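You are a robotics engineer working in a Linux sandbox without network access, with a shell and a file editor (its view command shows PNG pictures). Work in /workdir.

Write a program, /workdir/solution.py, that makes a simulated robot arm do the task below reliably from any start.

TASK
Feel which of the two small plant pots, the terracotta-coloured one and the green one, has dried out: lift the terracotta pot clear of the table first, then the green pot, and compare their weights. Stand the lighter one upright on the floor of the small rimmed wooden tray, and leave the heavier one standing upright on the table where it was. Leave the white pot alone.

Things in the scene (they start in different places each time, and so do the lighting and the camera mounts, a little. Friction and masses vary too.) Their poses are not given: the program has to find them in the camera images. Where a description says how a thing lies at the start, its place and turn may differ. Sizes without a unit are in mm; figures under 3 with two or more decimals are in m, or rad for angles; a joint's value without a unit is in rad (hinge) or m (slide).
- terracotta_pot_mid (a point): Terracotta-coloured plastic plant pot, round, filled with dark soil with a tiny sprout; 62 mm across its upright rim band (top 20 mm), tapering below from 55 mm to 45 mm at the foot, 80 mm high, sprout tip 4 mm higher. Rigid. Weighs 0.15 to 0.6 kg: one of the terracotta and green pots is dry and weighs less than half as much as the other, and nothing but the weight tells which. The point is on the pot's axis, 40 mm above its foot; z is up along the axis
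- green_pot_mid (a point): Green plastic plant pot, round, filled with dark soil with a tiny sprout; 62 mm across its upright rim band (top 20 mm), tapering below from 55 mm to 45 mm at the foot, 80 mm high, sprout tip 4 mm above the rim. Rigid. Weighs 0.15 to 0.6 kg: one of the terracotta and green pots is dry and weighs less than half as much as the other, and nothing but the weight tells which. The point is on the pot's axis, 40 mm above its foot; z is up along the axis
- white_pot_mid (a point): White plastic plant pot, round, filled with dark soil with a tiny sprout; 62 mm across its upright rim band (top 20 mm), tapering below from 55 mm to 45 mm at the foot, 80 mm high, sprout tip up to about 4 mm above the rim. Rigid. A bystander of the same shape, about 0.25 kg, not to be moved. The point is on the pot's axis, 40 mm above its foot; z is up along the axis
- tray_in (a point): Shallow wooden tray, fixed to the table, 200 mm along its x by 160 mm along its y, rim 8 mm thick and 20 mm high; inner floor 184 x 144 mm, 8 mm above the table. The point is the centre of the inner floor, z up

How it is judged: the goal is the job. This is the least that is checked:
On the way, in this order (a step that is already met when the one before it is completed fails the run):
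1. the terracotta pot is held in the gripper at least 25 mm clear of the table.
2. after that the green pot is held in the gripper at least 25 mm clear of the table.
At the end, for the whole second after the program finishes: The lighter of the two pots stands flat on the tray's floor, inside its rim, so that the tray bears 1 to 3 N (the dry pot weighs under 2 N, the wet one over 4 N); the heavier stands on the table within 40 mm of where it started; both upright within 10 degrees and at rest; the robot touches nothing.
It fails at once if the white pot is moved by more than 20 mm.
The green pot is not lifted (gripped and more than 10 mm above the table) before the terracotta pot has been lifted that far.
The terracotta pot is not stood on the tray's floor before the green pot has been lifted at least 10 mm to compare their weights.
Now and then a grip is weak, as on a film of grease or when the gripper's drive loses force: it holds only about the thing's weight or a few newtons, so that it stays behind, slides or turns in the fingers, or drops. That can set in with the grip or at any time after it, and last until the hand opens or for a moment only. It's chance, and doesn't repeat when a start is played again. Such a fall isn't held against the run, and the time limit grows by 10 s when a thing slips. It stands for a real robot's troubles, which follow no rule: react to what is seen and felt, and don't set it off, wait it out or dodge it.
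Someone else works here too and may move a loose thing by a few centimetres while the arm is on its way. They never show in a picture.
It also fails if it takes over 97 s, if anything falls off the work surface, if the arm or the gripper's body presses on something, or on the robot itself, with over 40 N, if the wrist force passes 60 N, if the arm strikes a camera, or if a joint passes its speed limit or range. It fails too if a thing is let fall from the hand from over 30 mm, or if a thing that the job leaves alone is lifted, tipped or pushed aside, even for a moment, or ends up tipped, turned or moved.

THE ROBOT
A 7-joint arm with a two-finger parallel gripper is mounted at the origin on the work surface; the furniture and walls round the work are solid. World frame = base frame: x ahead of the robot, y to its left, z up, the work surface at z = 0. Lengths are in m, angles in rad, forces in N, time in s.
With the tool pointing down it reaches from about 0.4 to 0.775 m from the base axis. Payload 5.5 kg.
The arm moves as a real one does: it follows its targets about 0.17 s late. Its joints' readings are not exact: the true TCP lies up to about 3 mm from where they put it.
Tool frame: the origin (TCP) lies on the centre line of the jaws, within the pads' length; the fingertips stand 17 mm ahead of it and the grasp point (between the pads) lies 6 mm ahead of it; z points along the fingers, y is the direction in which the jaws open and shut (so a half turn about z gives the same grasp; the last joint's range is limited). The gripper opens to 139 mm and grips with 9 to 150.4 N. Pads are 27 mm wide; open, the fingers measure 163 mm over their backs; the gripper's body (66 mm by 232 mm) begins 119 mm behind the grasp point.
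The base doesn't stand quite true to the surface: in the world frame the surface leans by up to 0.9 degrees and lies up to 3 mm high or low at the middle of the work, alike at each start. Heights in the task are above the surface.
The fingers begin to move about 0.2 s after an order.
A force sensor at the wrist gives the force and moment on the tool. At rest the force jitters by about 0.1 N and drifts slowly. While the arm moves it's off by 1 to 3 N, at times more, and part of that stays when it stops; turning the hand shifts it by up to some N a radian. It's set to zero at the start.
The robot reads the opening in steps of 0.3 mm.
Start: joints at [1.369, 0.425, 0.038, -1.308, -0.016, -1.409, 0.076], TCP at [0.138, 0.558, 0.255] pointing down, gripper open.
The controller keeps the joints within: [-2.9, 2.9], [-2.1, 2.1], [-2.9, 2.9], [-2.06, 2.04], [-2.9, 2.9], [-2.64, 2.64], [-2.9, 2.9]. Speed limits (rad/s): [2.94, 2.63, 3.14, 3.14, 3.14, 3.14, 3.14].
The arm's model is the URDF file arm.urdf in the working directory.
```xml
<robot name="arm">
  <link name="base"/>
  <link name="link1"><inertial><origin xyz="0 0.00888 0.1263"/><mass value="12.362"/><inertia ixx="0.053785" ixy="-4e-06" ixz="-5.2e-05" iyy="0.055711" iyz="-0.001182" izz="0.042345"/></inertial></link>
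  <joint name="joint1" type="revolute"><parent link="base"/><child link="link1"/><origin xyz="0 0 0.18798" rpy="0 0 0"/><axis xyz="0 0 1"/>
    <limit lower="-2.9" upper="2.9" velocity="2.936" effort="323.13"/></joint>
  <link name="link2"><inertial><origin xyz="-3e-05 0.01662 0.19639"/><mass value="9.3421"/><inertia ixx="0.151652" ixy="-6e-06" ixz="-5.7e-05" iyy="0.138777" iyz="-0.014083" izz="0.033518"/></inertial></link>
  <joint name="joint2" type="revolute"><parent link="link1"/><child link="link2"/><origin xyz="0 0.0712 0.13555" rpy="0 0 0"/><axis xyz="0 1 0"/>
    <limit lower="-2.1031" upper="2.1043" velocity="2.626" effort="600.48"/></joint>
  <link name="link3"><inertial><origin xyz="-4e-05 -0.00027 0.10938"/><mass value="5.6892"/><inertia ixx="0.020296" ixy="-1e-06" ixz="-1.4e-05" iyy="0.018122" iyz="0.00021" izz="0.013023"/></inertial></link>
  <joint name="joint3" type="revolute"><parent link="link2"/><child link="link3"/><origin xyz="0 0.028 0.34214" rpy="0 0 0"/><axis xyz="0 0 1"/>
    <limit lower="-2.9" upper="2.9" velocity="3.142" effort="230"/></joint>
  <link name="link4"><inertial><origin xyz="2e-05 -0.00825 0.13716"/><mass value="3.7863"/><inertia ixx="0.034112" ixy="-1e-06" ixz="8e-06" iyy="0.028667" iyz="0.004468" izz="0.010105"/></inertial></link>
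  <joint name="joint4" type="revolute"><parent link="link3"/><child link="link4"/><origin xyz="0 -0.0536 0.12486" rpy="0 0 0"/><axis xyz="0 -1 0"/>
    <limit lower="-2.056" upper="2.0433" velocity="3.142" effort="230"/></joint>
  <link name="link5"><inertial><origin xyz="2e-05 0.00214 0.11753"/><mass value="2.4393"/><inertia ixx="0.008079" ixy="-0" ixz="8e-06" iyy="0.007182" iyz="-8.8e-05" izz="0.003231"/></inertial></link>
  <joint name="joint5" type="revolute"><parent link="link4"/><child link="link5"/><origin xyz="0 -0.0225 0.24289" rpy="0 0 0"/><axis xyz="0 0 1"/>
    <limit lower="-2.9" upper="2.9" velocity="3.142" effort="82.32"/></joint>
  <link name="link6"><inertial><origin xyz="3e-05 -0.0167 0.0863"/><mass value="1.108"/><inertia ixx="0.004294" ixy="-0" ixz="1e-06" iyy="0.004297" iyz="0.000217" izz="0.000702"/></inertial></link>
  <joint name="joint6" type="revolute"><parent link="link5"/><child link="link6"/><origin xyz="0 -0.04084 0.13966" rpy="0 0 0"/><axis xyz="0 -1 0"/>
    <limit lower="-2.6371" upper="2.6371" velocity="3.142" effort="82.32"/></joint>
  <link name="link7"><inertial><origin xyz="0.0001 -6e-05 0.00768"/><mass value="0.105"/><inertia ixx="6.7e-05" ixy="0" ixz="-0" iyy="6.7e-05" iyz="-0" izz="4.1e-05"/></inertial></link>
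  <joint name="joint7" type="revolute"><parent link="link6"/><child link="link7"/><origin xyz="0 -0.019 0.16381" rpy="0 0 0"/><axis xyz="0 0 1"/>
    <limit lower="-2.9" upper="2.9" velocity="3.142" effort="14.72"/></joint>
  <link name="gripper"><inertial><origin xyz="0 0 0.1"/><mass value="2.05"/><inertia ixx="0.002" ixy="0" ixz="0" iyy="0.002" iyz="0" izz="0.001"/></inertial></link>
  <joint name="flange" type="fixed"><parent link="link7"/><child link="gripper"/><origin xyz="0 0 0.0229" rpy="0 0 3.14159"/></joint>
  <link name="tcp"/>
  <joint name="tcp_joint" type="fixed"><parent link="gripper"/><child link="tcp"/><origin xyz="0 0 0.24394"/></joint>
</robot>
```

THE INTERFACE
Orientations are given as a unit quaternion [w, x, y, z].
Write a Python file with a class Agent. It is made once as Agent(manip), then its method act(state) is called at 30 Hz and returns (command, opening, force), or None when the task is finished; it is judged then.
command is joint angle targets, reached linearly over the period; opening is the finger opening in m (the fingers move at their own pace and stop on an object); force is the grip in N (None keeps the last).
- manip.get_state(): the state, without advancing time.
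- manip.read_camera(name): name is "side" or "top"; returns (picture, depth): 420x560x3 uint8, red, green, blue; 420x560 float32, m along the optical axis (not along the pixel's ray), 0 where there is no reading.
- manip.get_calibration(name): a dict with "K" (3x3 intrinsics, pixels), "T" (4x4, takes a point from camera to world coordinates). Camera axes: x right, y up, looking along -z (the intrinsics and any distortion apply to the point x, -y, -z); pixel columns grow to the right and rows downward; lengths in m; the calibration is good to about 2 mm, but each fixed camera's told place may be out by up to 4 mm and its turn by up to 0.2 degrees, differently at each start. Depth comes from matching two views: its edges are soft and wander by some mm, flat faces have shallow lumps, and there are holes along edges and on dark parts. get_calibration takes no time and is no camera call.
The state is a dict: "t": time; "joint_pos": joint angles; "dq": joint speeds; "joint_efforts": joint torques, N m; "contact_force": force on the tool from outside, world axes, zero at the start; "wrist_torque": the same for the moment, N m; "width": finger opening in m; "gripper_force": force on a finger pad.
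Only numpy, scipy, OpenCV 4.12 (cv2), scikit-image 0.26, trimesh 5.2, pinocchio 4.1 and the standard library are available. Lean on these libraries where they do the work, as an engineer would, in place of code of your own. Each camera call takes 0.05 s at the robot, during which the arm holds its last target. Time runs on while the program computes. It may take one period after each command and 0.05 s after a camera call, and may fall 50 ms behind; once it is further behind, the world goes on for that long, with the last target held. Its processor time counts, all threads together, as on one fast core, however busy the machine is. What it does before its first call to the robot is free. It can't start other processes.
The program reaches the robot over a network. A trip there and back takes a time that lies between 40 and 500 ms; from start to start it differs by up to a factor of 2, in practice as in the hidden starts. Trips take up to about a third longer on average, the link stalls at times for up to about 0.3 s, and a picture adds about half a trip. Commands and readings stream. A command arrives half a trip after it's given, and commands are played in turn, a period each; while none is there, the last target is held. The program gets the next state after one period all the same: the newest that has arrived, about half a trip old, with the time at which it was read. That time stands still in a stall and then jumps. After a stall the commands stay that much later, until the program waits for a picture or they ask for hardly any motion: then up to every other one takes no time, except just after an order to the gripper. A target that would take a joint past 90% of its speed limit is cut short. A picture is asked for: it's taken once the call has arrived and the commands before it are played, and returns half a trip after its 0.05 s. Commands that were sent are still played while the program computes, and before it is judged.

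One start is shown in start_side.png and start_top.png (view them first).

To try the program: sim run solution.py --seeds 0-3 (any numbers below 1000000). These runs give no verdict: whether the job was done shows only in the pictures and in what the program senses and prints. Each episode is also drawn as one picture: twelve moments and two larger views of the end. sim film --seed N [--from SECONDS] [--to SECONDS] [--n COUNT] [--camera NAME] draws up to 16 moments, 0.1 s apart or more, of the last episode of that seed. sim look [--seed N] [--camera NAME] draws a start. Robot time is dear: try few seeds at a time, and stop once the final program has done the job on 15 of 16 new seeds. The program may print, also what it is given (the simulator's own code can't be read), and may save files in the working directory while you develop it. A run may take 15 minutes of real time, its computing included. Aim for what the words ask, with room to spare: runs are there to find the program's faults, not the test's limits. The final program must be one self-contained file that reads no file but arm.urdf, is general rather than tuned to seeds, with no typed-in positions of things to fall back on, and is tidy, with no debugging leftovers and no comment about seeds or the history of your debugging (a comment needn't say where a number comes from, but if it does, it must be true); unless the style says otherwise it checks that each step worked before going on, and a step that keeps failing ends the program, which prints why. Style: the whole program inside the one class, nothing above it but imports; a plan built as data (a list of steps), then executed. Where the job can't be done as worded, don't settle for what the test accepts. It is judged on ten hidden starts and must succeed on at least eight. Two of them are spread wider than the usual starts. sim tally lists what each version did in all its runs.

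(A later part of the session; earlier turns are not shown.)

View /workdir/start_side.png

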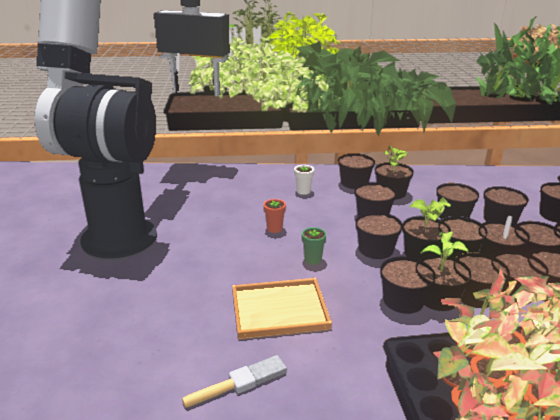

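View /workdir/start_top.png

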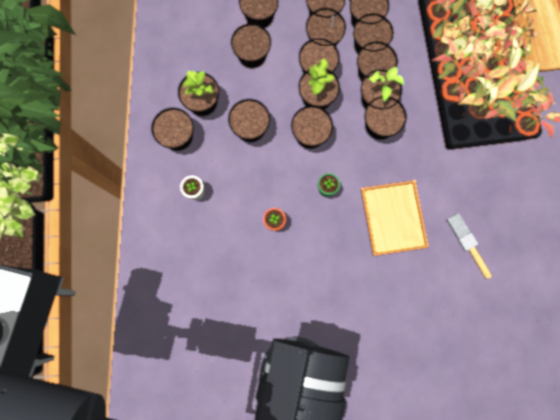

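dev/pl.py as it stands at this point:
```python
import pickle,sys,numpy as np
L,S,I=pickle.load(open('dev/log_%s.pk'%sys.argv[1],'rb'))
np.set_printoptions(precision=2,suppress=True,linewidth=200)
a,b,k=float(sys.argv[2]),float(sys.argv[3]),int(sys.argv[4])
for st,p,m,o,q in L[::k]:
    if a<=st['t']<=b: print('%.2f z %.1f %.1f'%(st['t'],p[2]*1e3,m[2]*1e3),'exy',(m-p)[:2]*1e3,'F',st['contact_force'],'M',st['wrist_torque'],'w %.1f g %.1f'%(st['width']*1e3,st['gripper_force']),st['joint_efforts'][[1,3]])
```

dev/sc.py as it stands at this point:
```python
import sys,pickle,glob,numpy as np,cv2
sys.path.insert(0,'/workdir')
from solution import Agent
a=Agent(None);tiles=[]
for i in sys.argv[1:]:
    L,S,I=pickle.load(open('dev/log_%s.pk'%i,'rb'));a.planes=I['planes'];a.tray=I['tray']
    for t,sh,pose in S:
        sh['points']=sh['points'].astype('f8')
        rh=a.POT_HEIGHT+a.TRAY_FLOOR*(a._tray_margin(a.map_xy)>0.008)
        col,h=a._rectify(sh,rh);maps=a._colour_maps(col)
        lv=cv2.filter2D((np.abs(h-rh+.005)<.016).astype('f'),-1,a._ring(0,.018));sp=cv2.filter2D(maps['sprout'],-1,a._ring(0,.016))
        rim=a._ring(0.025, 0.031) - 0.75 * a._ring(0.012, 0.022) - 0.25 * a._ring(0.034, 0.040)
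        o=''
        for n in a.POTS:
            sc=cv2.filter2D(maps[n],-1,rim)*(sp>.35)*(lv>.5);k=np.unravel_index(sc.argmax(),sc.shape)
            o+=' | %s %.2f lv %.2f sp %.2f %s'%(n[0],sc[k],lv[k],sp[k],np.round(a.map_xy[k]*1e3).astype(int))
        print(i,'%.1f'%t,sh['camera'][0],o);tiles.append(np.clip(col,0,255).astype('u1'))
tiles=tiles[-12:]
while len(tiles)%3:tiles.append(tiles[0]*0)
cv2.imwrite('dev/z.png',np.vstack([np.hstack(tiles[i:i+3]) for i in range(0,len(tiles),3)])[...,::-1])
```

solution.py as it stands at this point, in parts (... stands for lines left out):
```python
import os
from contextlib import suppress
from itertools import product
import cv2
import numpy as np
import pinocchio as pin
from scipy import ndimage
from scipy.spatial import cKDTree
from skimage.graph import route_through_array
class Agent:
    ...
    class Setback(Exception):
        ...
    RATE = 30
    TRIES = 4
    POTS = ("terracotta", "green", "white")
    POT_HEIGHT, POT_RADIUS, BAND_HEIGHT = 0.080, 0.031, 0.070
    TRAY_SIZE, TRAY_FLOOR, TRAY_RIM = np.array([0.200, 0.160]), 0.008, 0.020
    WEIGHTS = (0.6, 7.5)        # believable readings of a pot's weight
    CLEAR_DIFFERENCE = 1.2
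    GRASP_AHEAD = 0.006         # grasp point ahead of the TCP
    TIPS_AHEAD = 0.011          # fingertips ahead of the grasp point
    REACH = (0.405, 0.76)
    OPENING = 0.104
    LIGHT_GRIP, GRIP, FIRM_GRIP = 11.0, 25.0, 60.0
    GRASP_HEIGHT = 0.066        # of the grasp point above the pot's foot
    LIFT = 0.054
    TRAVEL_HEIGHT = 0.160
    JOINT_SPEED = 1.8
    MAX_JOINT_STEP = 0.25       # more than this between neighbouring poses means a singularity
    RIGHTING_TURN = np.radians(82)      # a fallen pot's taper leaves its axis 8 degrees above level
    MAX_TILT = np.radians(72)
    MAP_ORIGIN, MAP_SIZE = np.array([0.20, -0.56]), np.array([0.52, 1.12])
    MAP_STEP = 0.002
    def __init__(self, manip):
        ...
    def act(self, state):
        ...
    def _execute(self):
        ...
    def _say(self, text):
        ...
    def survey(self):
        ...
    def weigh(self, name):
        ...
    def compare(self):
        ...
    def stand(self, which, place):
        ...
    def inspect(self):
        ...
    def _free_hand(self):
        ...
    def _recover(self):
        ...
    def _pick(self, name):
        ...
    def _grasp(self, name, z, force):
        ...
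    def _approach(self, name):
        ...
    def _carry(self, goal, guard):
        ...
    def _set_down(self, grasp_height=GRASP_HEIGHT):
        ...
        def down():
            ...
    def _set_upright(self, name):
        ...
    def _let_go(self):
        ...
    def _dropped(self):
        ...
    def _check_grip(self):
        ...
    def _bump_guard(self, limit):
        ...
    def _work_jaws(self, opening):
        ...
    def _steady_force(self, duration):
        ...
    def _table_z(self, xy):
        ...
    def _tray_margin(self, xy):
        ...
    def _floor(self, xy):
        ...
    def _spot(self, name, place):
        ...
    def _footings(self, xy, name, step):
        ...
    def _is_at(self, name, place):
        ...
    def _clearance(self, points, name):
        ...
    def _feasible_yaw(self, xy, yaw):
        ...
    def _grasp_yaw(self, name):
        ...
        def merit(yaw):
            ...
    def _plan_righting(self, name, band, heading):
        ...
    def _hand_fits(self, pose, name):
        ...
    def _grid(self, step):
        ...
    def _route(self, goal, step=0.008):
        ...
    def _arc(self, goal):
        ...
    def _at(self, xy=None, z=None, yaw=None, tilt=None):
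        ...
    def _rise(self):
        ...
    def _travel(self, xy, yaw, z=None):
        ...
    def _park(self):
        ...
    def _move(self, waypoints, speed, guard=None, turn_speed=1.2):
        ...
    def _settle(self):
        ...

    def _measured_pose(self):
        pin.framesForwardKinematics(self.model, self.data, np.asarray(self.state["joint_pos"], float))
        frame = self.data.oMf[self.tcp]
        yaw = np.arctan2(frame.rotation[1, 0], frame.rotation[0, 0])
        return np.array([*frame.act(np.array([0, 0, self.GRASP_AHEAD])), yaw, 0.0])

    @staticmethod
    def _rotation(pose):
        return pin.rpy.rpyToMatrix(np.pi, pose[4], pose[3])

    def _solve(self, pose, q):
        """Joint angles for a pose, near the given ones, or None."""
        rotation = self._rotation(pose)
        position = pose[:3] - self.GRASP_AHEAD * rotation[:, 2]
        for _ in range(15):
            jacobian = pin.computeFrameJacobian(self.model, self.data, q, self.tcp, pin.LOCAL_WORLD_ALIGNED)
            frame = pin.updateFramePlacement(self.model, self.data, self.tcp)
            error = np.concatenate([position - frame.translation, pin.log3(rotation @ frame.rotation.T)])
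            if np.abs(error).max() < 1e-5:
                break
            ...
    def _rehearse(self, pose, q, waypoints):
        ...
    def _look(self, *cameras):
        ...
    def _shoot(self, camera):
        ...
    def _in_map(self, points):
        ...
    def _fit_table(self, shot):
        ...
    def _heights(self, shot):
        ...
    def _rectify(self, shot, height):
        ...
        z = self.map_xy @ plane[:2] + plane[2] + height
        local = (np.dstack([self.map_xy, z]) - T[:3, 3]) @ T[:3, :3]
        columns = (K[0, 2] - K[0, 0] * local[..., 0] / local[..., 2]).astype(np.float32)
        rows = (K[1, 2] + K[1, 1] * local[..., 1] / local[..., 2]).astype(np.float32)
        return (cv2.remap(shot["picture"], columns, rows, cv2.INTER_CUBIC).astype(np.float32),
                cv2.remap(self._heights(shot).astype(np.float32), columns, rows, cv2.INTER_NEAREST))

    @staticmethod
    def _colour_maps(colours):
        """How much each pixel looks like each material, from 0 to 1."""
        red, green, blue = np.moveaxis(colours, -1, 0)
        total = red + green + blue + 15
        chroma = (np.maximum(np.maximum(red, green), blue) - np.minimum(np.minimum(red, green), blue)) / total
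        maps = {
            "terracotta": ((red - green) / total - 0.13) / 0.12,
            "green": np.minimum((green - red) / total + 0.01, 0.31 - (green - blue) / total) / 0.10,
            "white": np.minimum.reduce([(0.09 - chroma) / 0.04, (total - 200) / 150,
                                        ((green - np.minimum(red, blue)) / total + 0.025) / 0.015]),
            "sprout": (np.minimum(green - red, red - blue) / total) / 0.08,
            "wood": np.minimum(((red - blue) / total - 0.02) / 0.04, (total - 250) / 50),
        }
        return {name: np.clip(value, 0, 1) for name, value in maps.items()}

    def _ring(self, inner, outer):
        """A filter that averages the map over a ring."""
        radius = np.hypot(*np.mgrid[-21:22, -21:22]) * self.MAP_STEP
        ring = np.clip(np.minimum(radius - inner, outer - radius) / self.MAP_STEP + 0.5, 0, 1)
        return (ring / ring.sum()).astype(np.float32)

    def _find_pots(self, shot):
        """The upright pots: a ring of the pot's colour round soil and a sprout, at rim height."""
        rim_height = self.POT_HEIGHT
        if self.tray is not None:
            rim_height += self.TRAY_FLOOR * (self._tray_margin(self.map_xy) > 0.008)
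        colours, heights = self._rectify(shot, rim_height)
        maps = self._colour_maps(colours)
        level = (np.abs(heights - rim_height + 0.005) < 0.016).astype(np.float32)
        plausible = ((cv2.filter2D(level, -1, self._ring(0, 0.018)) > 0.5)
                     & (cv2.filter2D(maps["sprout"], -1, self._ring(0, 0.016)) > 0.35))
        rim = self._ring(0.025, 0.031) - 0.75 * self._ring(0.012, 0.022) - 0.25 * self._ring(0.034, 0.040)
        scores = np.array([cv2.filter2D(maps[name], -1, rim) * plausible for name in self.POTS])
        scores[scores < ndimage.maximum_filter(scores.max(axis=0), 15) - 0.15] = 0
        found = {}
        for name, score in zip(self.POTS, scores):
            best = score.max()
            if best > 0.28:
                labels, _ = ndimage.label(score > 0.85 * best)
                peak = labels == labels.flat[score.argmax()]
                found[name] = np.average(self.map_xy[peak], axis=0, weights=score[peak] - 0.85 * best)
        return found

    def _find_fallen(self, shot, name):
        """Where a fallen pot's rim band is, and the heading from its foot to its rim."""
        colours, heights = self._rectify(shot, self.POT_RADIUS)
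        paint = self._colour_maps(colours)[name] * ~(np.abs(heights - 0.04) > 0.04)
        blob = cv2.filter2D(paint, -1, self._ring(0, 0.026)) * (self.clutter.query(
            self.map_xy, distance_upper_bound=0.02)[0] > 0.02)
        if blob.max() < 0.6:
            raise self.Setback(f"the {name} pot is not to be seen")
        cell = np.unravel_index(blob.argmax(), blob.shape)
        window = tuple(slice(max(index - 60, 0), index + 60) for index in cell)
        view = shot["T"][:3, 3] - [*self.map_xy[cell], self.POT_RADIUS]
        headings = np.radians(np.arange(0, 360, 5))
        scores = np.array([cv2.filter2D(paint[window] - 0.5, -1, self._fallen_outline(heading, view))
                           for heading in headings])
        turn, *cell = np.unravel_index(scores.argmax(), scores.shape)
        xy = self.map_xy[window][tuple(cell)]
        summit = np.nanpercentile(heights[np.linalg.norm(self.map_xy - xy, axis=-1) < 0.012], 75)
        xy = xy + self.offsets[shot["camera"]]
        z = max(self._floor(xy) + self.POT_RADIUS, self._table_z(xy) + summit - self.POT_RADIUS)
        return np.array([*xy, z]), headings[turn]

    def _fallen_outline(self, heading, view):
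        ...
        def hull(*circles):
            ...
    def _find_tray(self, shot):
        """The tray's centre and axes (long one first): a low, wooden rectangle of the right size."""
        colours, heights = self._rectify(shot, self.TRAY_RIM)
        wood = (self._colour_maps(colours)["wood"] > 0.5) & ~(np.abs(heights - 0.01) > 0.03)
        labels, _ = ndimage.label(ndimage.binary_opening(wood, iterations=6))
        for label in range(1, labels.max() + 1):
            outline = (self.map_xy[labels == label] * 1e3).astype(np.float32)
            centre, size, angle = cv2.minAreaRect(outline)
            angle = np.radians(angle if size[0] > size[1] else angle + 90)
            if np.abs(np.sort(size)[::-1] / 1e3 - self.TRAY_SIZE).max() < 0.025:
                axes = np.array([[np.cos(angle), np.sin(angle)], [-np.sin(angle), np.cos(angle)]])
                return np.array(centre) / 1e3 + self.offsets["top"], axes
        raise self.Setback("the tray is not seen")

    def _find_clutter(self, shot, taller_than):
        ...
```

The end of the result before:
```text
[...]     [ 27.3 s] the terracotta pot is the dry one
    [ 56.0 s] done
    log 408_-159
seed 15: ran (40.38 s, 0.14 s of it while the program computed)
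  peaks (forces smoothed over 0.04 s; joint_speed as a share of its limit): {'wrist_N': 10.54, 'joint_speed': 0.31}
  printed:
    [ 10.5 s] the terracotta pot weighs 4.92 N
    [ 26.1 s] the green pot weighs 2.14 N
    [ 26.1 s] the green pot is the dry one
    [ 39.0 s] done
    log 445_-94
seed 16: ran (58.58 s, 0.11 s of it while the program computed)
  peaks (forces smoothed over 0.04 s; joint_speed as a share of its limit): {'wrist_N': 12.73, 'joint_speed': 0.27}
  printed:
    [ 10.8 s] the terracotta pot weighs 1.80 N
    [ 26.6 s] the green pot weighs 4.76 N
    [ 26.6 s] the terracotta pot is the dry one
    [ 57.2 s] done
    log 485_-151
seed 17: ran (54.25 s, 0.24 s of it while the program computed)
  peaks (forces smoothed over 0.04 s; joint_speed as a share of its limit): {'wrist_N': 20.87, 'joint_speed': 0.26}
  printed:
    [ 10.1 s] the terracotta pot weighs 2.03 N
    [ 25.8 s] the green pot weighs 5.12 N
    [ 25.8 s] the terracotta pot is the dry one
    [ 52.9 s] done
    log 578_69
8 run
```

```bash
cd /workdir; sed -i 's/tiles=tiles\[-12:\]/tiles=tiles[:12]/; s/\*(sp>.35)\*(lv>.5)/*(sp>.2)*(lv>.02)/' dev/sc.py; python dev/sc.py 554_-32; python dev/pl.py 436_-118 39 44 6
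```

View /workdir/dev/z.png

```text
554_-32 0.0 t  | t 0.71 lv 1.00 sp 0.60 [556 -30] | g 0.80 lv 1.00 sp 0.57 [432  92] | w 0.93 lv 1.00 sp 0.65 [ 486 -328]
554_-32 0.0 s  | t 0.80 lv 1.00 sp 0.58 [554 -40] | g 0.36 lv 1.00 sp 0.42 [430  82] | w 0.82 lv 0.99 sp 0.54 [ 484 -332]
554_-32 3.5 s  | t 0.74 lv 0.99 sp 0.57 [554 -40] | g 0.30 lv 1.00 sp 0.22 [430  80] | w 0.82 lv 1.00 sp 0.54 [ 484 -332]
554_-32 4.6 s  | t 0.75 lv 1.00 sp 0.58 [554 -40] | g 0.04 lv 0.25 sp 0.21 [450  30] | w 0.82 lv 1.00 sp 0.54 [ 484 -332]
554_-32 18.6 s  | t 0.73 lv 1.00 sp 0.59 [554 -40] | g 0.09 lv 1.00 sp 0.20 [430  86] | w 0.82 lv 0.98 sp 0.54 [ 484 -332]
554_-32 20.4 s  | t 0.79 lv 0.98 sp 0.65 [554 -38] | g 0.33 lv 1.00 sp 0.35 [430  80] | w 0.82 lv 0.99 sp 0.54 [ 484 -332]
554_-32 20.6 s  | t 0.78 lv 1.00 sp 0.61 [554 -40] | g 0.32 lv 1.00 sp 0.36 [430  80] | w 0.82 lv 0.98 sp 0.54 [ 484 -332]
554_-32 21.7 s  | t 0.78 lv 1.00 sp 0.65 [554 -38] | g 0.33 lv 1.00 sp 0.33 [430  80] | w 0.82 lv 0.99 sp 0.54 [ 484 -332]
554_-32 22.0 s  | t 0.78 lv 1.00 sp 0.65 [554 -38] | g 0.34 lv 1.00 sp 0.32 [430  80] | w 0.82 lv 0.99 sp 0.54 [ 484 -332]
554_-32 24.7 s  | t 0.80 lv 1.00 sp 0.60 [554 -40] | g 0.36 lv 1.00 sp 0.42 [430  82] | w 0.82 lv 1.00 sp 0.54 [ 484 -332]
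554_-32 24.7 t  | t 0.72 lv 1.00 sp 0.60 [556 -30] | g 0.80 lv 1.00 sp 0.57 [432  92] | w 0.93 lv 0.98 sp 0.65 [ 486 -328]
554_-32 27.8 s  | t 0.80 lv 1.00 sp 0.66 [554 -38] | g 0.34 lv 0.99 sp 0.47 [430  80] | w 0.82 lv 0.98 sp 0.54 [ 484 -332]
554_-32 29.3 s  | t 0.80 lv 1.00 sp 0.66 [554 -38] | g 0.34 lv 1.00 sp 0.35 [430  80] | w 0.82 lv 1.00 sp 0.54 [ 484 -332]
554_-32 35.2 s  | t 0.80 lv 1.00 sp 0.66 [554 -38] | g 0.04 lv 0.03 sp 0.23 [400 138] | w 0.82 lv 1.00 sp 0.54 [ 484 -332]
554_-32 45.0 s  | t 0.79 lv 0.99 sp 0.61 [554 -40] | g 0.47 lv 0.85 sp 0.50 [446 346] | w 0.82 lv 0.99 sp 0.54 [ 484 -332]
554_-32 47.2 s  | t 0.80 lv 1.00 sp 0.60 [554 -40] | g 0.48 lv 0.93 sp 0.51 [446 348] | w 0.82 lv 1.00 sp 0.54 [ 484 -332]
554_-32 47.2 t  | t 0.72 lv 0.99 sp 0.60 [556 -30] | g 0.27 lv 1.00 sp 0.45 [448 364] | w 0.93 lv 1.00 sp 0.65 [ 486 -328]
39.04 z 70.0 70.0 exy [ 0.04 -0.01] F [ 0.33 -0.11  0.03] M [0.   0.01 0.02] w 104.0 g 0.0 [-46.81  16.56]
39.24 z 70.0 70.0 exy [ 0.03 -0.  ] F [ 0.19 -0.35  0.1 ] M [-0.    0.    0.01] w 104.0 g 0.0 [-46.7  16.5]
39.37 z 70.0 70.0 exy [0.03 0.02] F [-0.06 -0.05 -0.06] M [0.   0.01 0.  ] w 104.0 g 0.0 [-46.46  16.54]
39.64 z 70.0 70.0 exy [0.03 0.01] F [ 0.32 -0.03  0.22] M [0.   0.01 0.01] w 95.8 g 0.0 [-45.92  16.49]
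39.84 z 70.0 70.0 exy [0.01 0.  ] F [0.18 0.08 2.72] M [ 0.06 -0.    0.01] w 62.3 g 25.0 [-45.5   16.65]
40.04 z 70.0 70.0 exy [-0.06 -0.01] F [-0.22 -0.08 -0.07] M [0.02 0.13 0.01] w 63.3 g 1.5 [-45.07  16.84]
40.25 z 70.0 70.0 exy [-0.04 -0.01] F [-0.29 -0.07  0.19] M [0.01 0.12 0.01] w 63.3 g 1.4 [-44.64  16.8 ]
40.45 z 70.0 70.0 exy [-0.06 -0.02] F [-0.14 -0.13 -0.22] M [0.01 0.1  0.01] w 62.6 g 11.0 [-44.23  16.8 ]
40.64 z 69.6 69.9 exy [-0.06 -0.  ] F [-0.14 -0.1  -0.01] M [0.03 0.1  0.01] w 62.6 g 11.0 [-43.78  16.79]
40.85 z 69.1 69.9 exy [-0.04 -0.04] F [-0.91  0.31  4.34] M [0.12 0.31 0.  ] w 62.6 g 11.0 [-39.65  16.23]
41.04 z 69.8 69.7 exy [ 0.02 -0.15] F [-2.48  1.42 16.42] M [0.43 0.85 0.01] w 62.6 g 11.0 [-36.77  14.63]
41.25 z 69.9 69.4 exy [ 0.11 -0.04] F [ 0.41 -0.18  0.3 ] M [-0.03  0.01  0.03] w 63.0 g 4.8 [-46.21  17.83]
41.44 z 69.9 69.4 exy [ 0.13 -0.03] F [0.46 0.   0.39] M [-0.03 -0.    0.01] w 63.0 g 4.8 [-50.63  19.59]
41.65 z 69.4 69.4 exy [-0.22  0.07] F [ 0.46 -0.16 -0.21] M [-0.   -0.1   0.01] w 63.0 g 4.8 [-54.77  21.14]
41.84 z 68.8 69.4 exy [-0.24  0.08] F [ 0.89 -0.18  0.08] M [-0.   -0.12  0.01] w 62.6 g 11.0 [-52.46  20.99]
42.04 z 68.2 69.4 exy [-0.24  0.08] F [ 1.02 -0.05 -0.09] M [ 0.   -0.12  0.01] w 62.6 g 11.0 [-43.88  18.98]
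42.24 z 68.0 69.2 exy [ 0.05 -0.09] F [-2.14  1.22 13.91] M [0.34 0.93 0.01] w 62.6 g 11.0 [-38.57  15.72]
42.44 z 69.3 69.1 exy [ 0.17 -0.14] F [-3.57  1.83 19.01] M [0.49 1.23 0.02] w 62.6 g 11.0 [-37.84  15.22]
42.64 z 69.3 69.1 exy [ 0.15 -0.14] F [-3.38  1.64 18.87] M [0.49 1.23 0.02] w 62.6 g 11.0 [-50.89  18.62]
42.84 z 69.3 69.1 exy [ 0.11 -0.13] F [-2.5   1.66 18.42] M [0.47 0.92 0.02] w 62.6 g 11.0 [-52.06  19.22]
43.04 z 69.3 69.1 exy [ 0.09 -0.11] F [ 1.02 -0.4   0.64] M [-0.05 -0.08  0.01] w 70.8 g 0.0 [-52.29  19.26]
43.24 z 69.3 69.0 exy [ 0.08 -0.1 ] F [0.29 0.09 0.03] M [0.01 0.02 0.01] w 103.0 g 0.0 [-56.41  19.26]
43.45 z 78.1 69.1 exy [ 0.08 -0.09] F [ 0.55  0.11 -0.02] M [0.   0.01 0.01] w 104.0 g 0.0 [-63.27  19.8 ]
43.64 z 106.8 73.0 exy [-1.3   0.55] F [ 0.08  0.75 -0.64] M [0.02 0.   0.01] w 104.0 g 0.0 [-100.77   26.05]
43.84 z 136.8 97.6 exy [0.07 0.09] F [ 0.98 -0.26 -0.19] M [-0.01  0.01 -0.  ] w 104.0 g 0.0 [-64.01  24.48]
```

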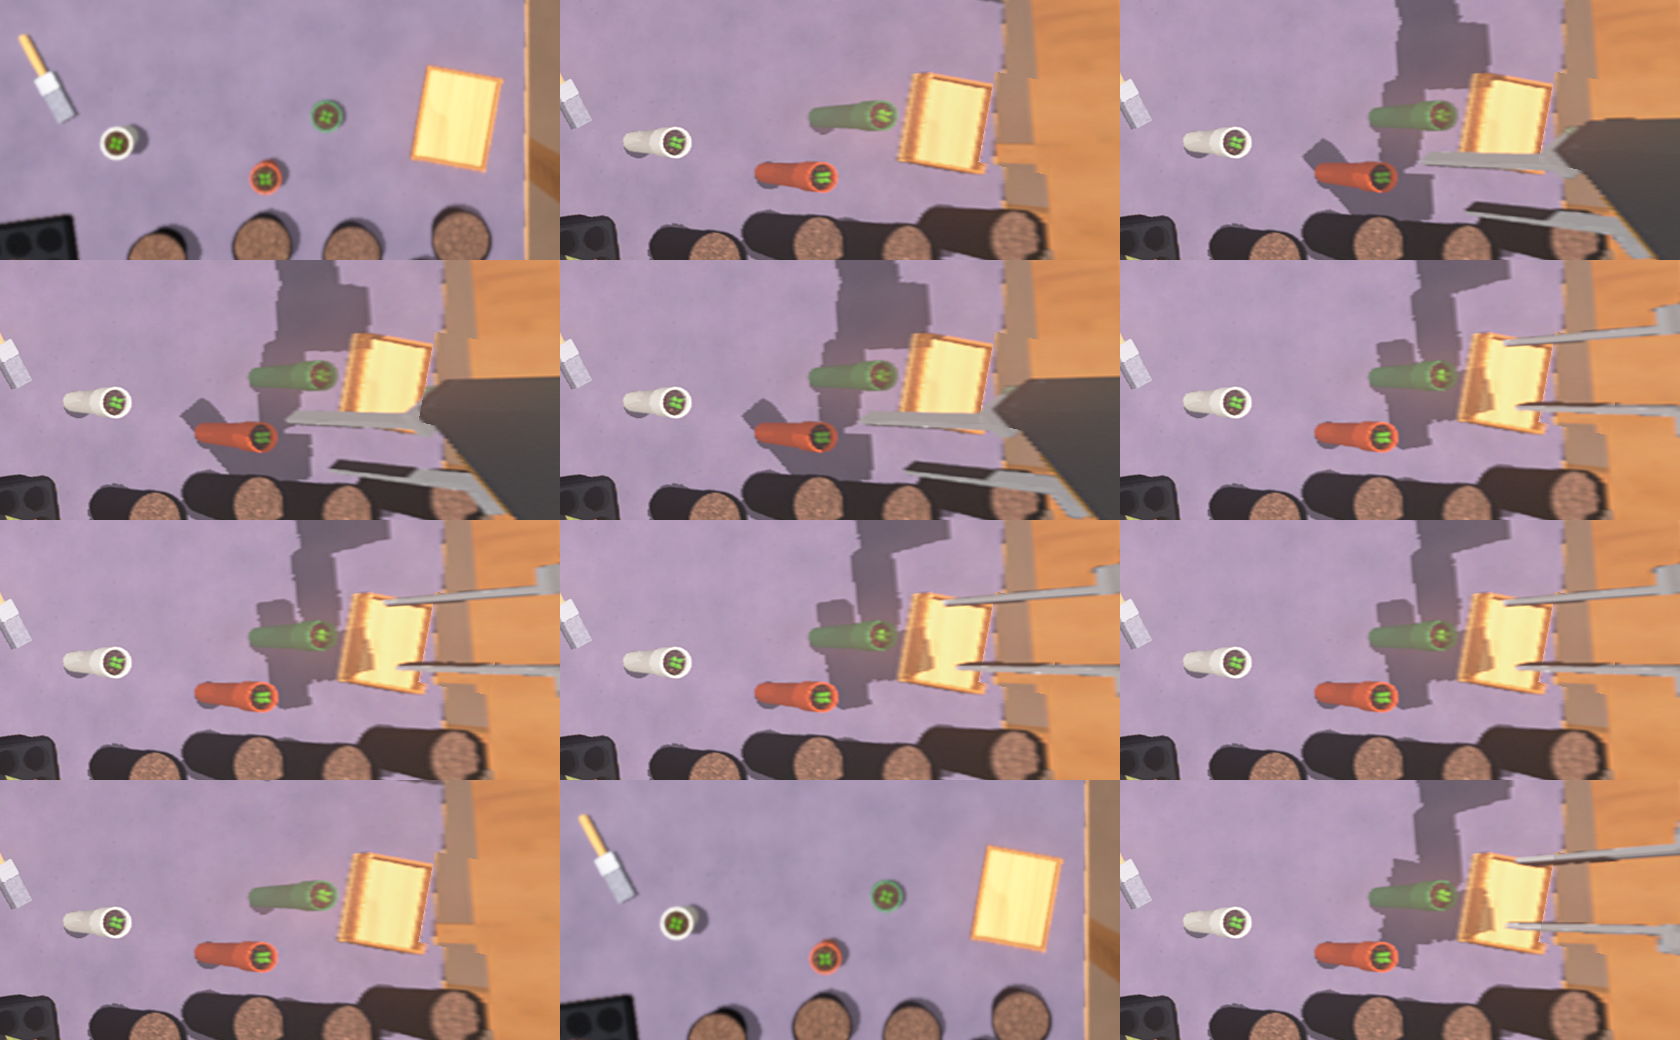

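```bash
cd /workdir; cat > dev/ft.py <<'E'
import sys,pickle,glob,numpy as np,cv2
from scipy import ndimage as ni
sys.path.insert(0,'/workdir')
from solution import Agent
a=Agent(None);R=[]
for f in glob.glob('dev/log_*.pk'):
    L,S,I=pickle.load(open(f,'rb'));a.planes=I['planes'];a.tray=I['tray']
    for t,sh,pose in S:
        sh['points']=sh['points'].astype('f8')
        rh=a.POT_HEIGHT+a.TRAY_FLOOR*(a._tray_margin(a.map_xy)>0.008)
        col,h=a._rectify(sh,rh);T=col.sum(-1)+15
        F=np.dstack([(col[...,1]-col[...,0])/T,(col[...,1]-col[...,2])/T,np.log(T)])
        lv=cv2.filter2D((np.abs(h-rh+.005)<.016).astype('f'),-1,a._ring(0,.018))
        c,s,r,o=[cv2.filter2D(F,-1,a._ring(*k)) for k in((0,.012),(.016,.022),(.025,.031),(.034,.04))]
        sp=(c-s)[...,0]*(lv>.5)
        for k in zip(*np.nonzero((sp==ni.maximum_filter(sp,25))&(sp>.03))):
            R.append((f[8:-3],t,sh['camera'][0],*a.map_xy[k],lv[k],sp[k],(c-s)[k][1],*r[k],*(r-s)[k],*s[k]))
pickle.dump(R,open('dev/ft.p','wb'))
A=np.array([x[3:] for x in R]);np.set_printoptions(precision=3,suppress=True,linewidth=200)
print('x y lv sp spGB | ring GR GB L | ring-soil GR GB L | soil')
ok=A[:,0]<.63
cl=np.where(A[:,5]<-.1,0,np.where(A[:,7]>6.0,2,1))
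for i in range(3):
    B=A[ok&(cl==i)];print(i,len(B));print(np.percentile(B,[0,2,10,50,90,98,100],axis=0))
print('out',np.percentile(A[~ok],[0,50,100],axis=0) if (~ok).any() else '')
for x in sorted(R,key=lambda x:x[6])[:30]:print(x[0],round(x[1],1),x[2],np.array(x[3:]))
E
OMP_NUM_THREADS=1 python dev/ft.py
```

```text
x y lv sp spGB | ring GR GB L | ring-soil GR GB L | soil
0 212
[[ 0.378 -0.278  0.501  0.121  0.101 -0.278  0.011  5.532 -0.14  -0.069  0.07  -0.193  0.032  5.076]
 [ 0.385 -0.246  0.696  0.185  0.15  -0.267  0.022  5.583 -0.108 -0.063  0.262 -0.183  0.04   5.131]
 [ 0.42  -0.164  0.9    0.228  0.182 -0.244  0.033  5.768 -0.098 -0.049  0.355 -0.171  0.055  5.232]
 [ 0.487 -0.025  0.996  0.287  0.225 -0.21   0.056  6.048 -0.069 -0.034  0.519 -0.141  0.092  5.472]
 [ 0.562  0.168  1.     0.351  0.265 -0.186  0.076  6.155 -0.039 -0.004  0.628 -0.12   0.107  5.731]
 [ 0.576  0.346  1.     0.364  0.278 -0.155  0.11   6.204 -0.02   0.011  0.701 -0.095  0.121  5.81 ]
 [ 0.58   0.414  1.     0.367  0.283 -0.108  0.123  6.211  0.06   0.03   0.743 -0.085  0.14   6.03 ]]
1 516
[[ 0.384 -0.348  0.501  0.033 -0.034 -0.071 -0.011  5.227 -0.061 -0.077 -0.335 -0.119 -0.02   4.974]
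 [ 0.386 -0.19   0.514  0.036 -0.019 -0.064  0.005  5.443 -0.026 -0.022 -0.185 -0.108 -0.005  5.158]
 [ 0.429 -0.098  0.602  0.106  0.033  0.016  0.057  5.606 -0.008 -0.001  0.006 -0.084  0.048  5.279]
 [ 0.504  0.015  0.801  0.139  0.083  0.056  0.088  5.798  0.012  0.011  0.087  0.028  0.078  5.641]
 [ 0.589  0.252  1.     0.234  0.229  0.157  0.143  5.937  0.227  0.034  0.436  0.057  0.124  5.845]
 [ 0.628  0.382  1.     0.264  0.24   0.172  0.156  5.971  0.248  0.056  0.527  0.065  0.137  5.944]
 [ 0.628  0.422  1.     0.269  0.25   0.182  0.168  5.993  0.27   0.09   0.689  0.125  0.154  6.082]]
2 264
[[ 0.4   -0.338  0.503  0.043 -0.02  -0.074 -0.013  6.001 -0.049 -0.09  -0.079 -0.143  0.008  5.359]
 [ 0.412 -0.338  0.51   0.052  0.05  -0.027 -0.004  6.006  0.002 -0.086  0.035 -0.142  0.01   5.414]
 [ 0.438 -0.33   0.616  0.157  0.163 -0.012 -0.     6.054  0.023 -0.082  0.199 -0.134  0.021  5.488]
 [ 0.466 -0.256  0.994  0.234  0.261 -0.005  0.004  6.58   0.096 -0.055  0.95  -0.09   0.071  5.584]
 [ 0.518  0.319  1.     0.305  0.294  0.003  0.055  6.618  0.132  0.008  1.098 -0.034  0.09   5.98 ]
 [ 0.526  0.322  1.     0.314  0.305  0.151  0.13   6.628  0.195  0.041  1.118 -0.005  0.1    6.104]
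 [ 0.536  0.366  1.     0.316  0.32   0.158  0.155  6.63   0.248  0.054  1.138  0.077  0.124  6.349]]
out [[ 0.63  -0.56   0.5    0.03  -0.056 -0.14  -0.029  4.611 -0.027 -0.026 -0.363 -0.133 -0.028  4.48 ]
 [ 0.68   0.082  0.717  0.036 -0.01  -0.05   0.01   5.381 -0.005  0.002  0.181 -0.045  0.007  5.177]
 [ 0.718  0.424  1.     0.075  0.016 -0.01   0.082  5.963  0.045  0.039  0.836 -0.025  0.077  5.81 ]]
408_-159 34.0 s [ 0.66   0.088  0.742  0.03  -0.001 -0.047 -0.008  5.16  -0.005 -0.001  0.218 -0.042 -0.006  4.943]
453_-28 3.3 s [ 0.714 -0.104  0.875  0.03  -0.017 -0.049  0.016  5.056 -0.007  0.001  0.136 -0.042  0.016  4.92 ]
453_-28 33.1 s [ 0.704  0.018  0.968  0.03  -0.017 -0.048  0.012  5.037 -0.006  0.003  0.12  -0.042  0.009  4.917]
470_-160 35.6 s [ 0.64  -0.088  0.63   0.03   0.008 -0.049 -0.009  5.589 -0.007  0.001  0.277 -0.042 -0.01   5.312]
408_-159 20.1 s [ 0.676 -0.108  0.771  0.03   0.008 -0.043  0.02   4.868  0.002 -0.001  0.063 -0.046  0.021  4.805]
526_161 54.6 s [ 0.69   0.296  0.839  0.03  -0.012 -0.034  0.008  4.925 -0.004  0.005  0.111 -0.03   0.004  4.814]
453_-28 4.7 s [ 0.718  0.196  0.814  0.03  -0.017 -0.05   0.005  5.247  0.001  0.014 -0.125 -0.051 -0.009  5.373]
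526_161 44.9 s [ 0.718  0.304  0.829  0.03  -0.006 -0.051  0.014  5.183 -0.013  0.006  0.287 -0.037  0.008  4.896]
470_-160 37.0 s [ 0.65   0.288  0.795  0.03  -0.005 -0.032 -0.001  5.002 -0.007  0.002  0.249 -0.025 -0.002  4.753]
445_-94 36.5 s [ 0.714  0.078  1.     0.03  -0.01  -0.043  0.015  4.81  -0.006  0.007  0.151 -0.037  0.008  4.659]
445_30 3.1 s [ 0.66   0.004  0.519  0.03   0.009 -0.055 -0.     5.372 -0.002 -0.001  0.117 -0.053  0.001  5.255]
485_-151 35.6 s [ 0.706 -0.314  0.703  0.03  -0.018 -0.038  0.015  4.79  -0.002 -0.001  0.079 -0.037  0.017  4.71 ]
485_-151 0.0 s [ 0.716  0.074  0.865  0.03  -0.014 -0.043  0.013  4.779 -0.011  0.003  0.165 -0.031  0.01   4.614]
420_-172 20.9 s [ 0.692  0.198  0.601  0.03   0.002 -0.052  0.001  5.111 -0.004  0.     0.237 -0.048  0.001  4.873]
563_-14 38.9 s [ 0.662  0.408  0.801  0.03  -0.028 -0.123  0.072  5.868 -0.004  0.008  0.154 -0.12   0.064  5.714]
526_161 16.7 s [ 0.688  0.296  0.986  0.03  -0.015 -0.035  0.008  4.958 -0.006  0.004  0.095 -0.029  0.003  4.863]
526_161 62.5 s [ 0.718  0.306  0.853  0.03  -0.011 -0.051  0.016  5.259 -0.008  0.008  0.247 -0.043  0.009  5.012]
445_-94 38.7 s [ 0.718 -0.31   0.937  0.03  -0.01  -0.036  0.012  4.732 -0.001  0.001  0.05  -0.035  0.011  4.682]
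470_-160 54.6 s [ 0.704  0.196  0.833  0.03  -0.015 -0.052  0.001  5.463  0.     0.008  0.053 -0.052 -0.007  5.41 ]
560_115 56.8 s [ 0.718 -0.096  0.519  0.03  -0.022 -0.046  0.013  5.169 -0.006  0.002  0.114 -0.04   0.011  5.054]
500_180 22.8 s [ 0.692  0.296  0.771  0.03  -0.018 -0.035  0.005  4.945 -0.005  0.     0.152 -0.03   0.005  4.794]
453_-28 48.6 s [ 0.702  0.018  0.845  0.03  -0.015 -0.046  0.013  5.086 -0.004  0.002  0.119 -0.041  0.011  4.968]
560_115 36.7 s [ 0.672  0.192  0.526  0.03  -0.012 -0.038  0.008  5.036  0.002 -0.     0.046 -0.04   0.008  4.99 ]
408_-159 55.6 s [ 0.662  0.082  0.894  0.03  -0.005 -0.049 -0.003  5.393 -0.009  0.003  0.355 -0.04  -0.006  5.038]
560_115 18.1 s [ 0.654  0.012  0.515  0.03  -0.    -0.049 -0.011  5.559 -0.003 -0.003  0.243 -0.046 -0.007  5.316]
470_-160 35.6 s [ 0.67   0.19   0.517  0.03  -0.009 -0.041  0.012  4.859 -0.002  0.004  0.07  -0.039  0.008  4.789]
526_161 44.9 s [ 0.714 -0.096  0.934  0.03  -0.017 -0.044  0.015  5.121 -0.003  0.006  0.124 -0.04   0.009  4.997]
408_-159 34.0 s [ 0.662  0.284  0.928  0.03   0.008 -0.041  0.019  4.822 -0.001  0.002  0.13  -0.041  0.017  4.692]
453_-28 20.3 s [ 0.652  0.004  0.502  0.03   0.001 -0.052 -0.011  5.639 -0.003 -0.     0.256 -0.049 -0.011  5.382]
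408_-159 20.1 s [ 0.71  -0.318  0.93   0.03   0.011 -0.047  0.016  4.859 -0.003 -0.002  0.06  -0.044  0.018  4.799]
```

```bash
cd /workdir; cp solution.py dev/old.py; python - <<'E'
s=open('solution.py').read()
def rep(a,b,new):
    global s
    i=s.index(a);j=s.index(b,i) if b else len(s);s=s[:i]+new+s[j:]
def sub(a,b):
    global s
    assert s.count(a)==1,a
    s=s.replace(a,b)
rep('    @staticmethod\n    def _colour_maps','    def _ring','''    @staticmethod
    def _tints(colours):
        """Green less red and green less blue, as shares of the brightness, and its logarithm."""
        red, green, blue = np.moveaxis(colours, -1, 0)
        total = red + green + blue + 15
        return np.dstack([(green - red) / total, (green - blue) / total, np.log(total)])

''')
rep('    def _find_pots','    def _find_fallen','''    def _find_pots(self, shot):
        """The upright pots: at rim height, a ring round darker soil round a greener sprout.

        Contrasts find the pots, as they outlast shadow and glare; the ring's tint names them.
        """
        rim_height = self.POT_HEIGHT
        if self.tray is not None:
            rim_height += self.TRAY_FLOOR * (self._tray_margin(self.map_xy) > 0.008)
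        colours, heights = self._rectify(shot, rim_height)
        tints = self._tints(colours)
        level = (np.abs(heights - rim_height + 0.005) < 0.016).astype(np.float32)
        sprout, soil, rim = (cv2.filter2D(tints, -1, self._ring(*radii))
                             for radii in ((0, 0.012), (0.016, 0.022), (0.025, 0.031)))
        greener = np.minimum(sprout[..., 0] - soil[..., 0], sprout[..., 1] - soil[..., 1])
        brighter = rim[..., 2] - soil[..., 2]
        score = np.sqrt(np.clip(greener, 0, None) * np.clip(brighter, 0, None))
        score *= cv2.filter2D(level, -1, self._ring(0, 0.018)) > 0.5
        peaks = np.argwhere((score == ndimage.maximum_filter(score, 35)) & (score > 0.12) & (greener > 0.06))
        found = {}
        for cell in sorted(map(tuple, peaks), key=score.__getitem__):
            tint = rim[cell][0]
            name = "terracotta" if tint < -0.08 else "green" if tint > 0.02 or brighter[cell] < 0.4 else "white"
            weights = np.clip(score - 0.75 * score[cell], 0, None)
            weights *= np.linalg.norm(self.map_xy - self.map_xy[cell], axis=-1) < 0.012
            found[name] = np.tensordot(weights, self.map_xy) / weights.sum()
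            self.dbg.append((name,found[name],score[cell],greener[cell],brighter[cell],tint,rim[cell][1]))
        return found

''')
sub('''        paint = self._colour_maps(colours)[name] * ~(np.abs(heights - 0.04) > 0.04)
''','''        greenness = self._tints(colours)[..., 0]
        paint = (greenness + 0.02) / 0.08 if name == "green" else (-greenness - 0.13) / 0.10
        paint = np.clip(paint, 0, 1) * ~(np.abs(heights - 0.04) > 0.04)
''')
sub('''        wood = (self._colour_maps(colours)["wood"] > 0.5) & ~(np.abs(heights - 0.01) > 0.03)
''','''        tints = self._tints(colours)
        wood = (tints[..., 1] - tints[..., 0] > 0.04) & (tints[..., 2] > 5.6) & ~(np.abs(heights - 0.01) > 0.03)
''')
open('solution.py','w').write(s)
E
cat > dev/cmp.py <<'E'
import sys,pickle,glob,numpy as np,cv2
sys.path[:0]=['/workdir','/workdir/dev']
from solution import Agent
import old
np.set_printoptions(precision=3,suppress=True,linewidth=200)
a=Agent(None);b=old.Agent(None);D={};F={};G=[];G0=[]
for f in glob.glob('dev/log_*.pk'):
    L,S,I=pickle.load(open(f,'rb'));a.planes=b.planes=I['planes'];a.tray=b.tray=I['tray'];a.offsets=I['offsets'];pr=[]
    for t,sh,pose in S:
        sh['points']=sh['points'].astype('f8');a.dbg=[]
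        n,o=a._find_pots(sh),b._find_pots(sh);pr.append((n,o))
        if t==0 and sh['camera']=='top': assert np.abs(a._find_tray(sh)[0]-I['tray'][0]).max()<.002
        for x in a.dbg:
            if x[0] in o and np.linalg.norm(o[x[0]]-x[1])<.007:
                D.setdefault((x[0],sh['camera']),[]).append((*((x[1]-o[x[0]])*1e3),*x[2:]))
            else: print('new',f[8:-3],round(t,1),sh['camera'],x[0],x[1],np.array(x[2:]),'old',o.get(x[0]),'first',pr[0][0].get(x[0]))
        for k in o:
            if k not in n:print('LOST',f,t,sh['camera'],k)
    for g,i in((G,0),(G0,1)):
        d=np.array([pr[1][i][k]-pr[0][i][k] for k in a.POTS])*1e3;g.append(d.mean(0))
for k in sorted(D):print(k,len(D[k]));print(np.percentile(D[k],[0,50,100],axis=0))
print(np.mean(G,0),np.std(G,0),np.mean(G0,0))
E
OMP_NUM_THREADS=1 python dev/cmp.py
```

```text
new 500_180 0.0 side terracotta [0.525 0.168] [ 0.327  0.207  0.514 -0.191  0.06 ] old [0.525 0.161] first [0.529 0.164]
new 526_161 0.0 side terracotta [0.525 0.168] [ 0.327  0.207  0.514 -0.191  0.06 ] old [0.525 0.161] first [0.529 0.164]
new 526_161 2.9 side terracotta [0.525 0.168] [ 0.327  0.207  0.515 -0.191  0.06 ] old [0.525 0.16 ] first [0.529 0.164]
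new 526_161 4.2 side terracotta [0.525 0.168] [ 0.326  0.206  0.516 -0.191  0.06 ] old [0.525 0.161] first [0.529 0.164]
LOST dev/log_526_161.pk 16.7917 side white
new 420_-172 3.6 side green [0.452 0.019] [0.154 0.107 0.223 0.003 0.035] old None first [0.469 0.054]
new 420_-172 5.0 side green [0.455 0.017] [0.155 0.092 0.262 0.008 0.038] old None first [0.469 0.054]
new 420_-172 17.7 side green [0.452 0.019] [0.159 0.113 0.224 0.002 0.032] old None first [0.469 0.054]
new 420_-172 35.7 side green [0.453 0.017] [0.16  0.11  0.233 0.002 0.034] old None first [0.469 0.054]
new 420_-172 37.0 side green [0.455 0.016] [0.158 0.088 0.283 0.01  0.04 ] old None first [0.469 0.054]
new 420_-172 42.3 side green [0.479 0.016] [0.162 0.079 0.333 0.019 0.046] old None first [0.469 0.054]
new 445_30 0.0 side green [0.4   0.209] [0.34  0.208 0.554 0.051 0.148] old [0.4   0.202] first [0.396 0.219]
new 445_30 3.1 side green [0.403 0.211] [0.296 0.151 0.583 0.032 0.088] old [0.402 0.201] first [0.396 0.219]
new 445_30 4.5 side green [0.402 0.211] [0.278 0.135 0.572 0.029 0.088] old [0.402 0.2  ] first [0.396 0.219]
new 445_30 18.7 side green [0.4   0.209] [0.341 0.209 0.555 0.051 0.148] old [0.4   0.202] first [0.396 0.219]
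new 445_30 38.0 side green [0.4   0.209] [0.341 0.225 0.517 0.08  0.155] old [0.4   0.202] first [0.396 0.219]
new 445_30 40.0 side green [0.4   0.208] [0.315 0.164 0.603 0.047 0.138] old [0.401 0.2  ] first [0.396 0.219]
new 445_30 41.4 side green [0.4   0.209] [0.312 0.161 0.603 0.047 0.139] old [0.401 0.2  ] first [0.396 0.219]
new 445_30 47.1 side green [0.4   0.209] [0.31  0.161 0.599 0.046 0.137] old [0.401 0.2  ] first [0.396 0.219]
new 445_30 59.6 side green [0.402 0.21 ] [0.302 0.15  0.607 0.032 0.088] old [0.399 0.201] first [0.396 0.219]
new 526_162 0.0 side terracotta [0.525 0.168] [ 0.327  0.207  0.514 -0.191  0.06 ] old [0.525 0.161] first [0.529 0.164]
new 526_162 2.9 side terracotta [0.525 0.168] [ 0.327  0.208  0.515 -0.191  0.06 ] old [0.525 0.161] first [0.529 0.164]
new 526_162 4.2 side terracotta [0.525 0.168] [ 0.326  0.206  0.516 -0.191  0.06 ] old [0.525 0.161] first [0.529 0.164]
new 526_162 15.2 side terracotta [0.527 0.168] [ 0.314  0.216  0.456 -0.19   0.06 ] old [0.528 0.16 ] first [0.529 0.164]
new 526_162 16.9 side terracotta [0.527 0.168] [ 0.311  0.216  0.448 -0.184  0.06 ] old [0.528 0.16 ] first [0.529 0.164]
new 526_162 18.4 side terracotta [0.527 0.168] [ 0.313  0.217  0.451 -0.186  0.06 ] old [0.528 0.16 ] first [0.529 0.164]
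new 526_162 24.2 side green [ 0.524 -0.027] [ 0.16   0.096  0.266  0.028 -0.004] old None first [0.529 0.015]
new 526_162 24.2 side green [0.531 0.172] [ 0.172  0.17   0.175 -0.073  0.039] old None first [0.529 0.015]
new 526_162 38.0 side terracotta [0.527 0.168] [ 0.313  0.216  0.451 -0.187  0.06 ] old [0.528 0.16 ] first [0.529 0.164]
new 514_14 26.1 side green [ 0.481 -0.197] [ 0.125  0.072  0.217  0.016 -0.001] old None first [ 0.482 -0.154]
new 514_14 36.8 side green [0.505 0.414] [0.156 0.128 0.19  0.02  0.121] old [0.504 0.406] first [ 0.482 -0.154]
new 514_14 37.0 side green [0.505 0.415] [0.156 0.128 0.191 0.021 0.121] old [0.504 0.406] first [ 0.482 -0.154]
new 514_14 39.4 side green [0.505 0.418] [0.202 0.18  0.226 0.009 0.134] old [0.505 0.408] first [ 0.482 -0.154]
new 514_14 39.8 side green [0.505 0.418] [0.201 0.18  0.224 0.009 0.134] old [0.505 0.408] first [ 0.482 -0.154]
new 514_14 40.0 side green [0.505 0.418] [0.202 0.181 0.225 0.009 0.134] old [0.505 0.408] first [ 0.482 -0.154]
new 514_14 40.4 side green [0.505 0.418] [0.202 0.18  0.226 0.01  0.134] old [0.505 0.408] first [ 0.482 -0.154]
new 514_14 40.6 side green [0.505 0.418] [0.201 0.18  0.224 0.009 0.134] old [0.505 0.408] first [ 0.482 -0.154]
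LOST dev/log_453_-28.pk 41.2583 side white
new 578_69 18.9 side terracotta [0.562 0.066] [ 0.135  0.118  0.153 -0.096  0.067] old None first [0.581 0.073]
new 578_69 20.2 side terracotta [0.563 0.065] [ 0.146  0.142  0.15  -0.111  0.068] old None first [0.581 0.073]
new 445_-94 26.1 side green [0.572 0.007] [0.123 0.08  0.188 0.029 0.003] old None first [0.578 0.053]
new 445_-94 36.5 side green [0.443 0.366] [0.266 0.162 0.437 0.03  0.113] old [0.443 0.357] first [0.578 0.053]
new 445_-94 38.7 top white [0.444 0.364] [0.257 0.159 0.417 0.018 0.126] old [ 0.473 -0.283] first [ 0.474 -0.284]
LOST dev/log_445_-94.pk 38.7167 top green
new 554_-32 3.5 side green [0.43  0.084] [0.147 0.106 0.202 0.008 0.068] old None first [0.433 0.091]
new 554_-32 4.6 side green [0.431 0.084] [0.142 0.1   0.201 0.007 0.067] old None first [0.433 0.091]
new 554_-32 18.6 side green [0.431 0.084] [0.144 0.103 0.202 0.008 0.068] old None first [0.433 0.091]
new 554_-32 20.4 side green [0.43  0.083] [0.134 0.13  0.139 0.011 0.08 ] old None first [0.433 0.091]
new 554_-32 21.7 side green [0.43  0.083] [0.134 0.132 0.136 0.022 0.088] old None first [0.433 0.091]
new 554_-32 22.0 side green [0.43  0.083] [0.133 0.126 0.141 0.012 0.08 ] old None first [0.433 0.091]
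new 554_-32 45.0 side green [0.446 0.355] [ 0.181  0.144  0.226 -0.005  0.105] old [0.445 0.346] first [0.433 0.091]
new 554_-32 47.2 side green [0.446 0.355] [0.157 0.132 0.186 0.024 0.121] old [0.445 0.347] first [0.433 0.091]
new 554_-32 47.2 top white [0.449 0.366] [ 0.266  0.171  0.415 -0.001  0.13 ] old [ 0.486 -0.327] first [ 0.486 -0.328]
new 485_-151 42.4 side green [ 0.49  -0.015] [ 0.218  0.157  0.302 -0.064  0.026] old None first [ 0.485 -0.029]
new 436_-118 3.4 side green [0.483 0.259] [ 0.273  0.186  0.4   -0.007 -0.005] old [ 0.556 -0.017] first [ 0.56  -0.008]
LOST dev/log_436_-118.pk 3.425 side white
new 436_-118 16.3 side green [0.48 0.26] [ 0.206  0.162  0.262 -0.012 -0.013] old [ 0.556 -0.017] first [ 0.56  -0.008]
LOST dev/log_436_-118.pk 16.325 side white
new 436_-118 60.8 side green [ 0.54  -0.044] [0.193 0.109 0.343 0.022 0.027] old None first [ 0.56  -0.008]
new 465_60 0.0 side green [0.4   0.209] [0.34  0.208 0.554 0.051 0.148] old [0.4   0.202] first [0.396 0.219]
new 465_60 7.5 side green [0.402 0.21 ] [0.305 0.153 0.611 0.031 0.087] old [0.399 0.201] first [0.396 0.219]
new 465_60 9.1 side green [0.398 0.208] [0.315 0.144 0.69  0.024 0.1  ] old [0.402 0.201] first [0.396 0.219]
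new 465_60 14.8 side green [0.4   0.208] [0.303 0.162 0.567 0.042 0.135] old [0.401 0.2  ] first [0.396 0.219]
('green', 'side') 151
[[-1.436  1.15   0.136  0.129  0.137  0.01   0.063]
 [ 0.044  4.074  0.297  0.2    0.442  0.129  0.117]
 [ 1.176  6.369  0.373  0.246  0.598  0.178  0.168]]
('green', 'top') 39
[[ 1.326 -1.428  0.23   0.159  0.296  0.033  0.072]
 [ 1.843  0.315  0.301  0.223  0.4    0.087  0.104]
 [ 2.647  2.584  0.407  0.247  0.72   0.117  0.166]]
('terracotta', 'side') 163
[[-2.331  1.711  0.243  0.16   0.353 -0.286  0.023]
 [ 0.025  4.199  0.361  0.232  0.568 -0.244  0.066]
 [ 1.822  6.686  0.457  0.285  0.734 -0.149  0.114]]
('terracotta', 'top') 35
[[ 0.742 -3.23   0.256  0.168  0.379 -0.243  0.031]
 [ 2.034 -0.846  0.36   0.225  0.582 -0.208  0.062]
 [ 2.71   3.114  0.434  0.264  0.714 -0.146  0.123]]
('white', 'side') 172
[[-0.77   0.58   0.294  0.181  0.412 -0.021 -0.009]
 [ 0.064  1.541  0.517  0.251  0.997 -0.006  0.003]
 [ 0.421  2.823  0.568  0.29   1.138 -0.003  0.01 ]]
('white', 'top') 41
[[ 0.172 -1.143  0.361  0.181  0.706 -0.014 -0.007]
 [ 0.596 -0.543  0.464  0.226  0.951 -0.007  0.009]
 [ 0.957  0.673  0.536  0.267  1.125 -0.003  0.027]]
[-0.526 -1.725] [3.03  4.602] [ 0.804 -5.583]
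```

```bash
cd /workdir; cp dev/old.py solution.py; python - <<'E'
s=open('solution.py').read()
def rep(a,b,new):
    global s
    i=s.index(a);j=s.index(b,i) if b else len(s);s=s[:i]+new+s[j:]
def sub(a,b):
    global s
    assert s.count(a)==1,a
    s=s.replace(a,b)
rep('            "green": np.min','            "white"','''            "green": np.minimum((1.4 * green - red - 0.4 * blue) / total + 0.03,
                                0.33 - (green - blue) / total) / 0.12,
''')
rep('            "sprout"','            "wood"','''            "sprout": (np.minimum(green - red, red - blue) / total + 0.06) / 0.14,
''')
sub('''                     & (cv2.filter2D(maps["sprout"], -1, self._ring(0, 0.016)) > 0.35))''','''                     & (cv2.filter2D(maps["sprout"], -1, self._ring(0, 0.012) - self._ring(0.016, 0.022)) > 0.25))''')
sub('self._ring(0.012, 0.022)','self._ring(0.015, 0.022)')
sub('''- 0.85 * best)
''','''- 0.85 * best)
                self.dbg.append((name,found[name],best,cv2.filter2D(maps["sprout"], -1, self._ring(0, 0.012) - self._ring(0.016, 0.022)).flat[score.argmax()]))
''')
open('solution.py','w').write(s)
E
sed -i 's/<.007/<.004/' dev/cmp.py; OMP_NUM_THREADS=1 python dev/cmp.py
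```

```text
LOST dev/log_445_30.pk 3.1417 side green
LOST dev/log_445_30.pk 4.5167 side green
new 554_-32 3.5 side green [0.43 0.08] [0.531 0.483] old None first [0.432 0.092]
new 554_-32 4.6 side green [0.431 0.08 ] [0.515 0.436] old None first [0.432 0.092]
new 554_-32 18.6 side green [0.43 0.08] [0.531 0.453] old None first [0.432 0.092]
new 554_-32 20.4 side green [0.43 0.08] [0.583 0.618] old None first [0.432 0.092]
new 554_-32 21.7 side green [0.43 0.08] [0.584 0.604] old None first [0.432 0.092]
new 554_-32 22.0 side green [0.43 0.08] [0.586 0.595] old None first [0.432 0.092]
new 554_-32 47.2 top green [0.448 0.365] [0.621 0.782] old None first [0.432 0.092]
LOST dev/log_436_-118.pk 16.325 side white
('green', 'side') 172
[[-0.756 -1.698  0.306  0.39 ]
 [ 0.028  0.597  0.718  0.675]
 [ 0.393  2.744  0.848  0.874]]
('green', 'top') 40
[[-0.027 -0.688  0.661  0.844]
 [ 0.277 -0.005  0.906  0.905]
 [ 0.615  0.969  0.939  0.929]]
('terracotta', 'side') 174
[[-0.121 -0.246  0.501  0.653]
 [ 0.012  0.084  0.715  0.801]
 [ 0.139  0.291  0.801  0.941]]
('terracotta', 'top') 35
[[-0.028 -0.152  0.323  0.746]
 [ 0.048 -0.014  0.68   0.891]
 [ 0.222  0.166  0.779  0.929]]
('white', 'side') 175
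[[-0.195 -0.524  0.336  0.311]
 [-0.021 -0.052  0.868  0.808]
 [ 0.594  0.538  0.9    0.872]]
('white', 'top') 41
[[-0.08  -0.122  0.874  0.882]
 [ 0.036 -0.022  0.931  0.915]
 [ 0.074  0.073  0.962  0.944]]
[ 0.703 -5.378] [3.047 4.81 ] [ 0.804 -5.583]
```

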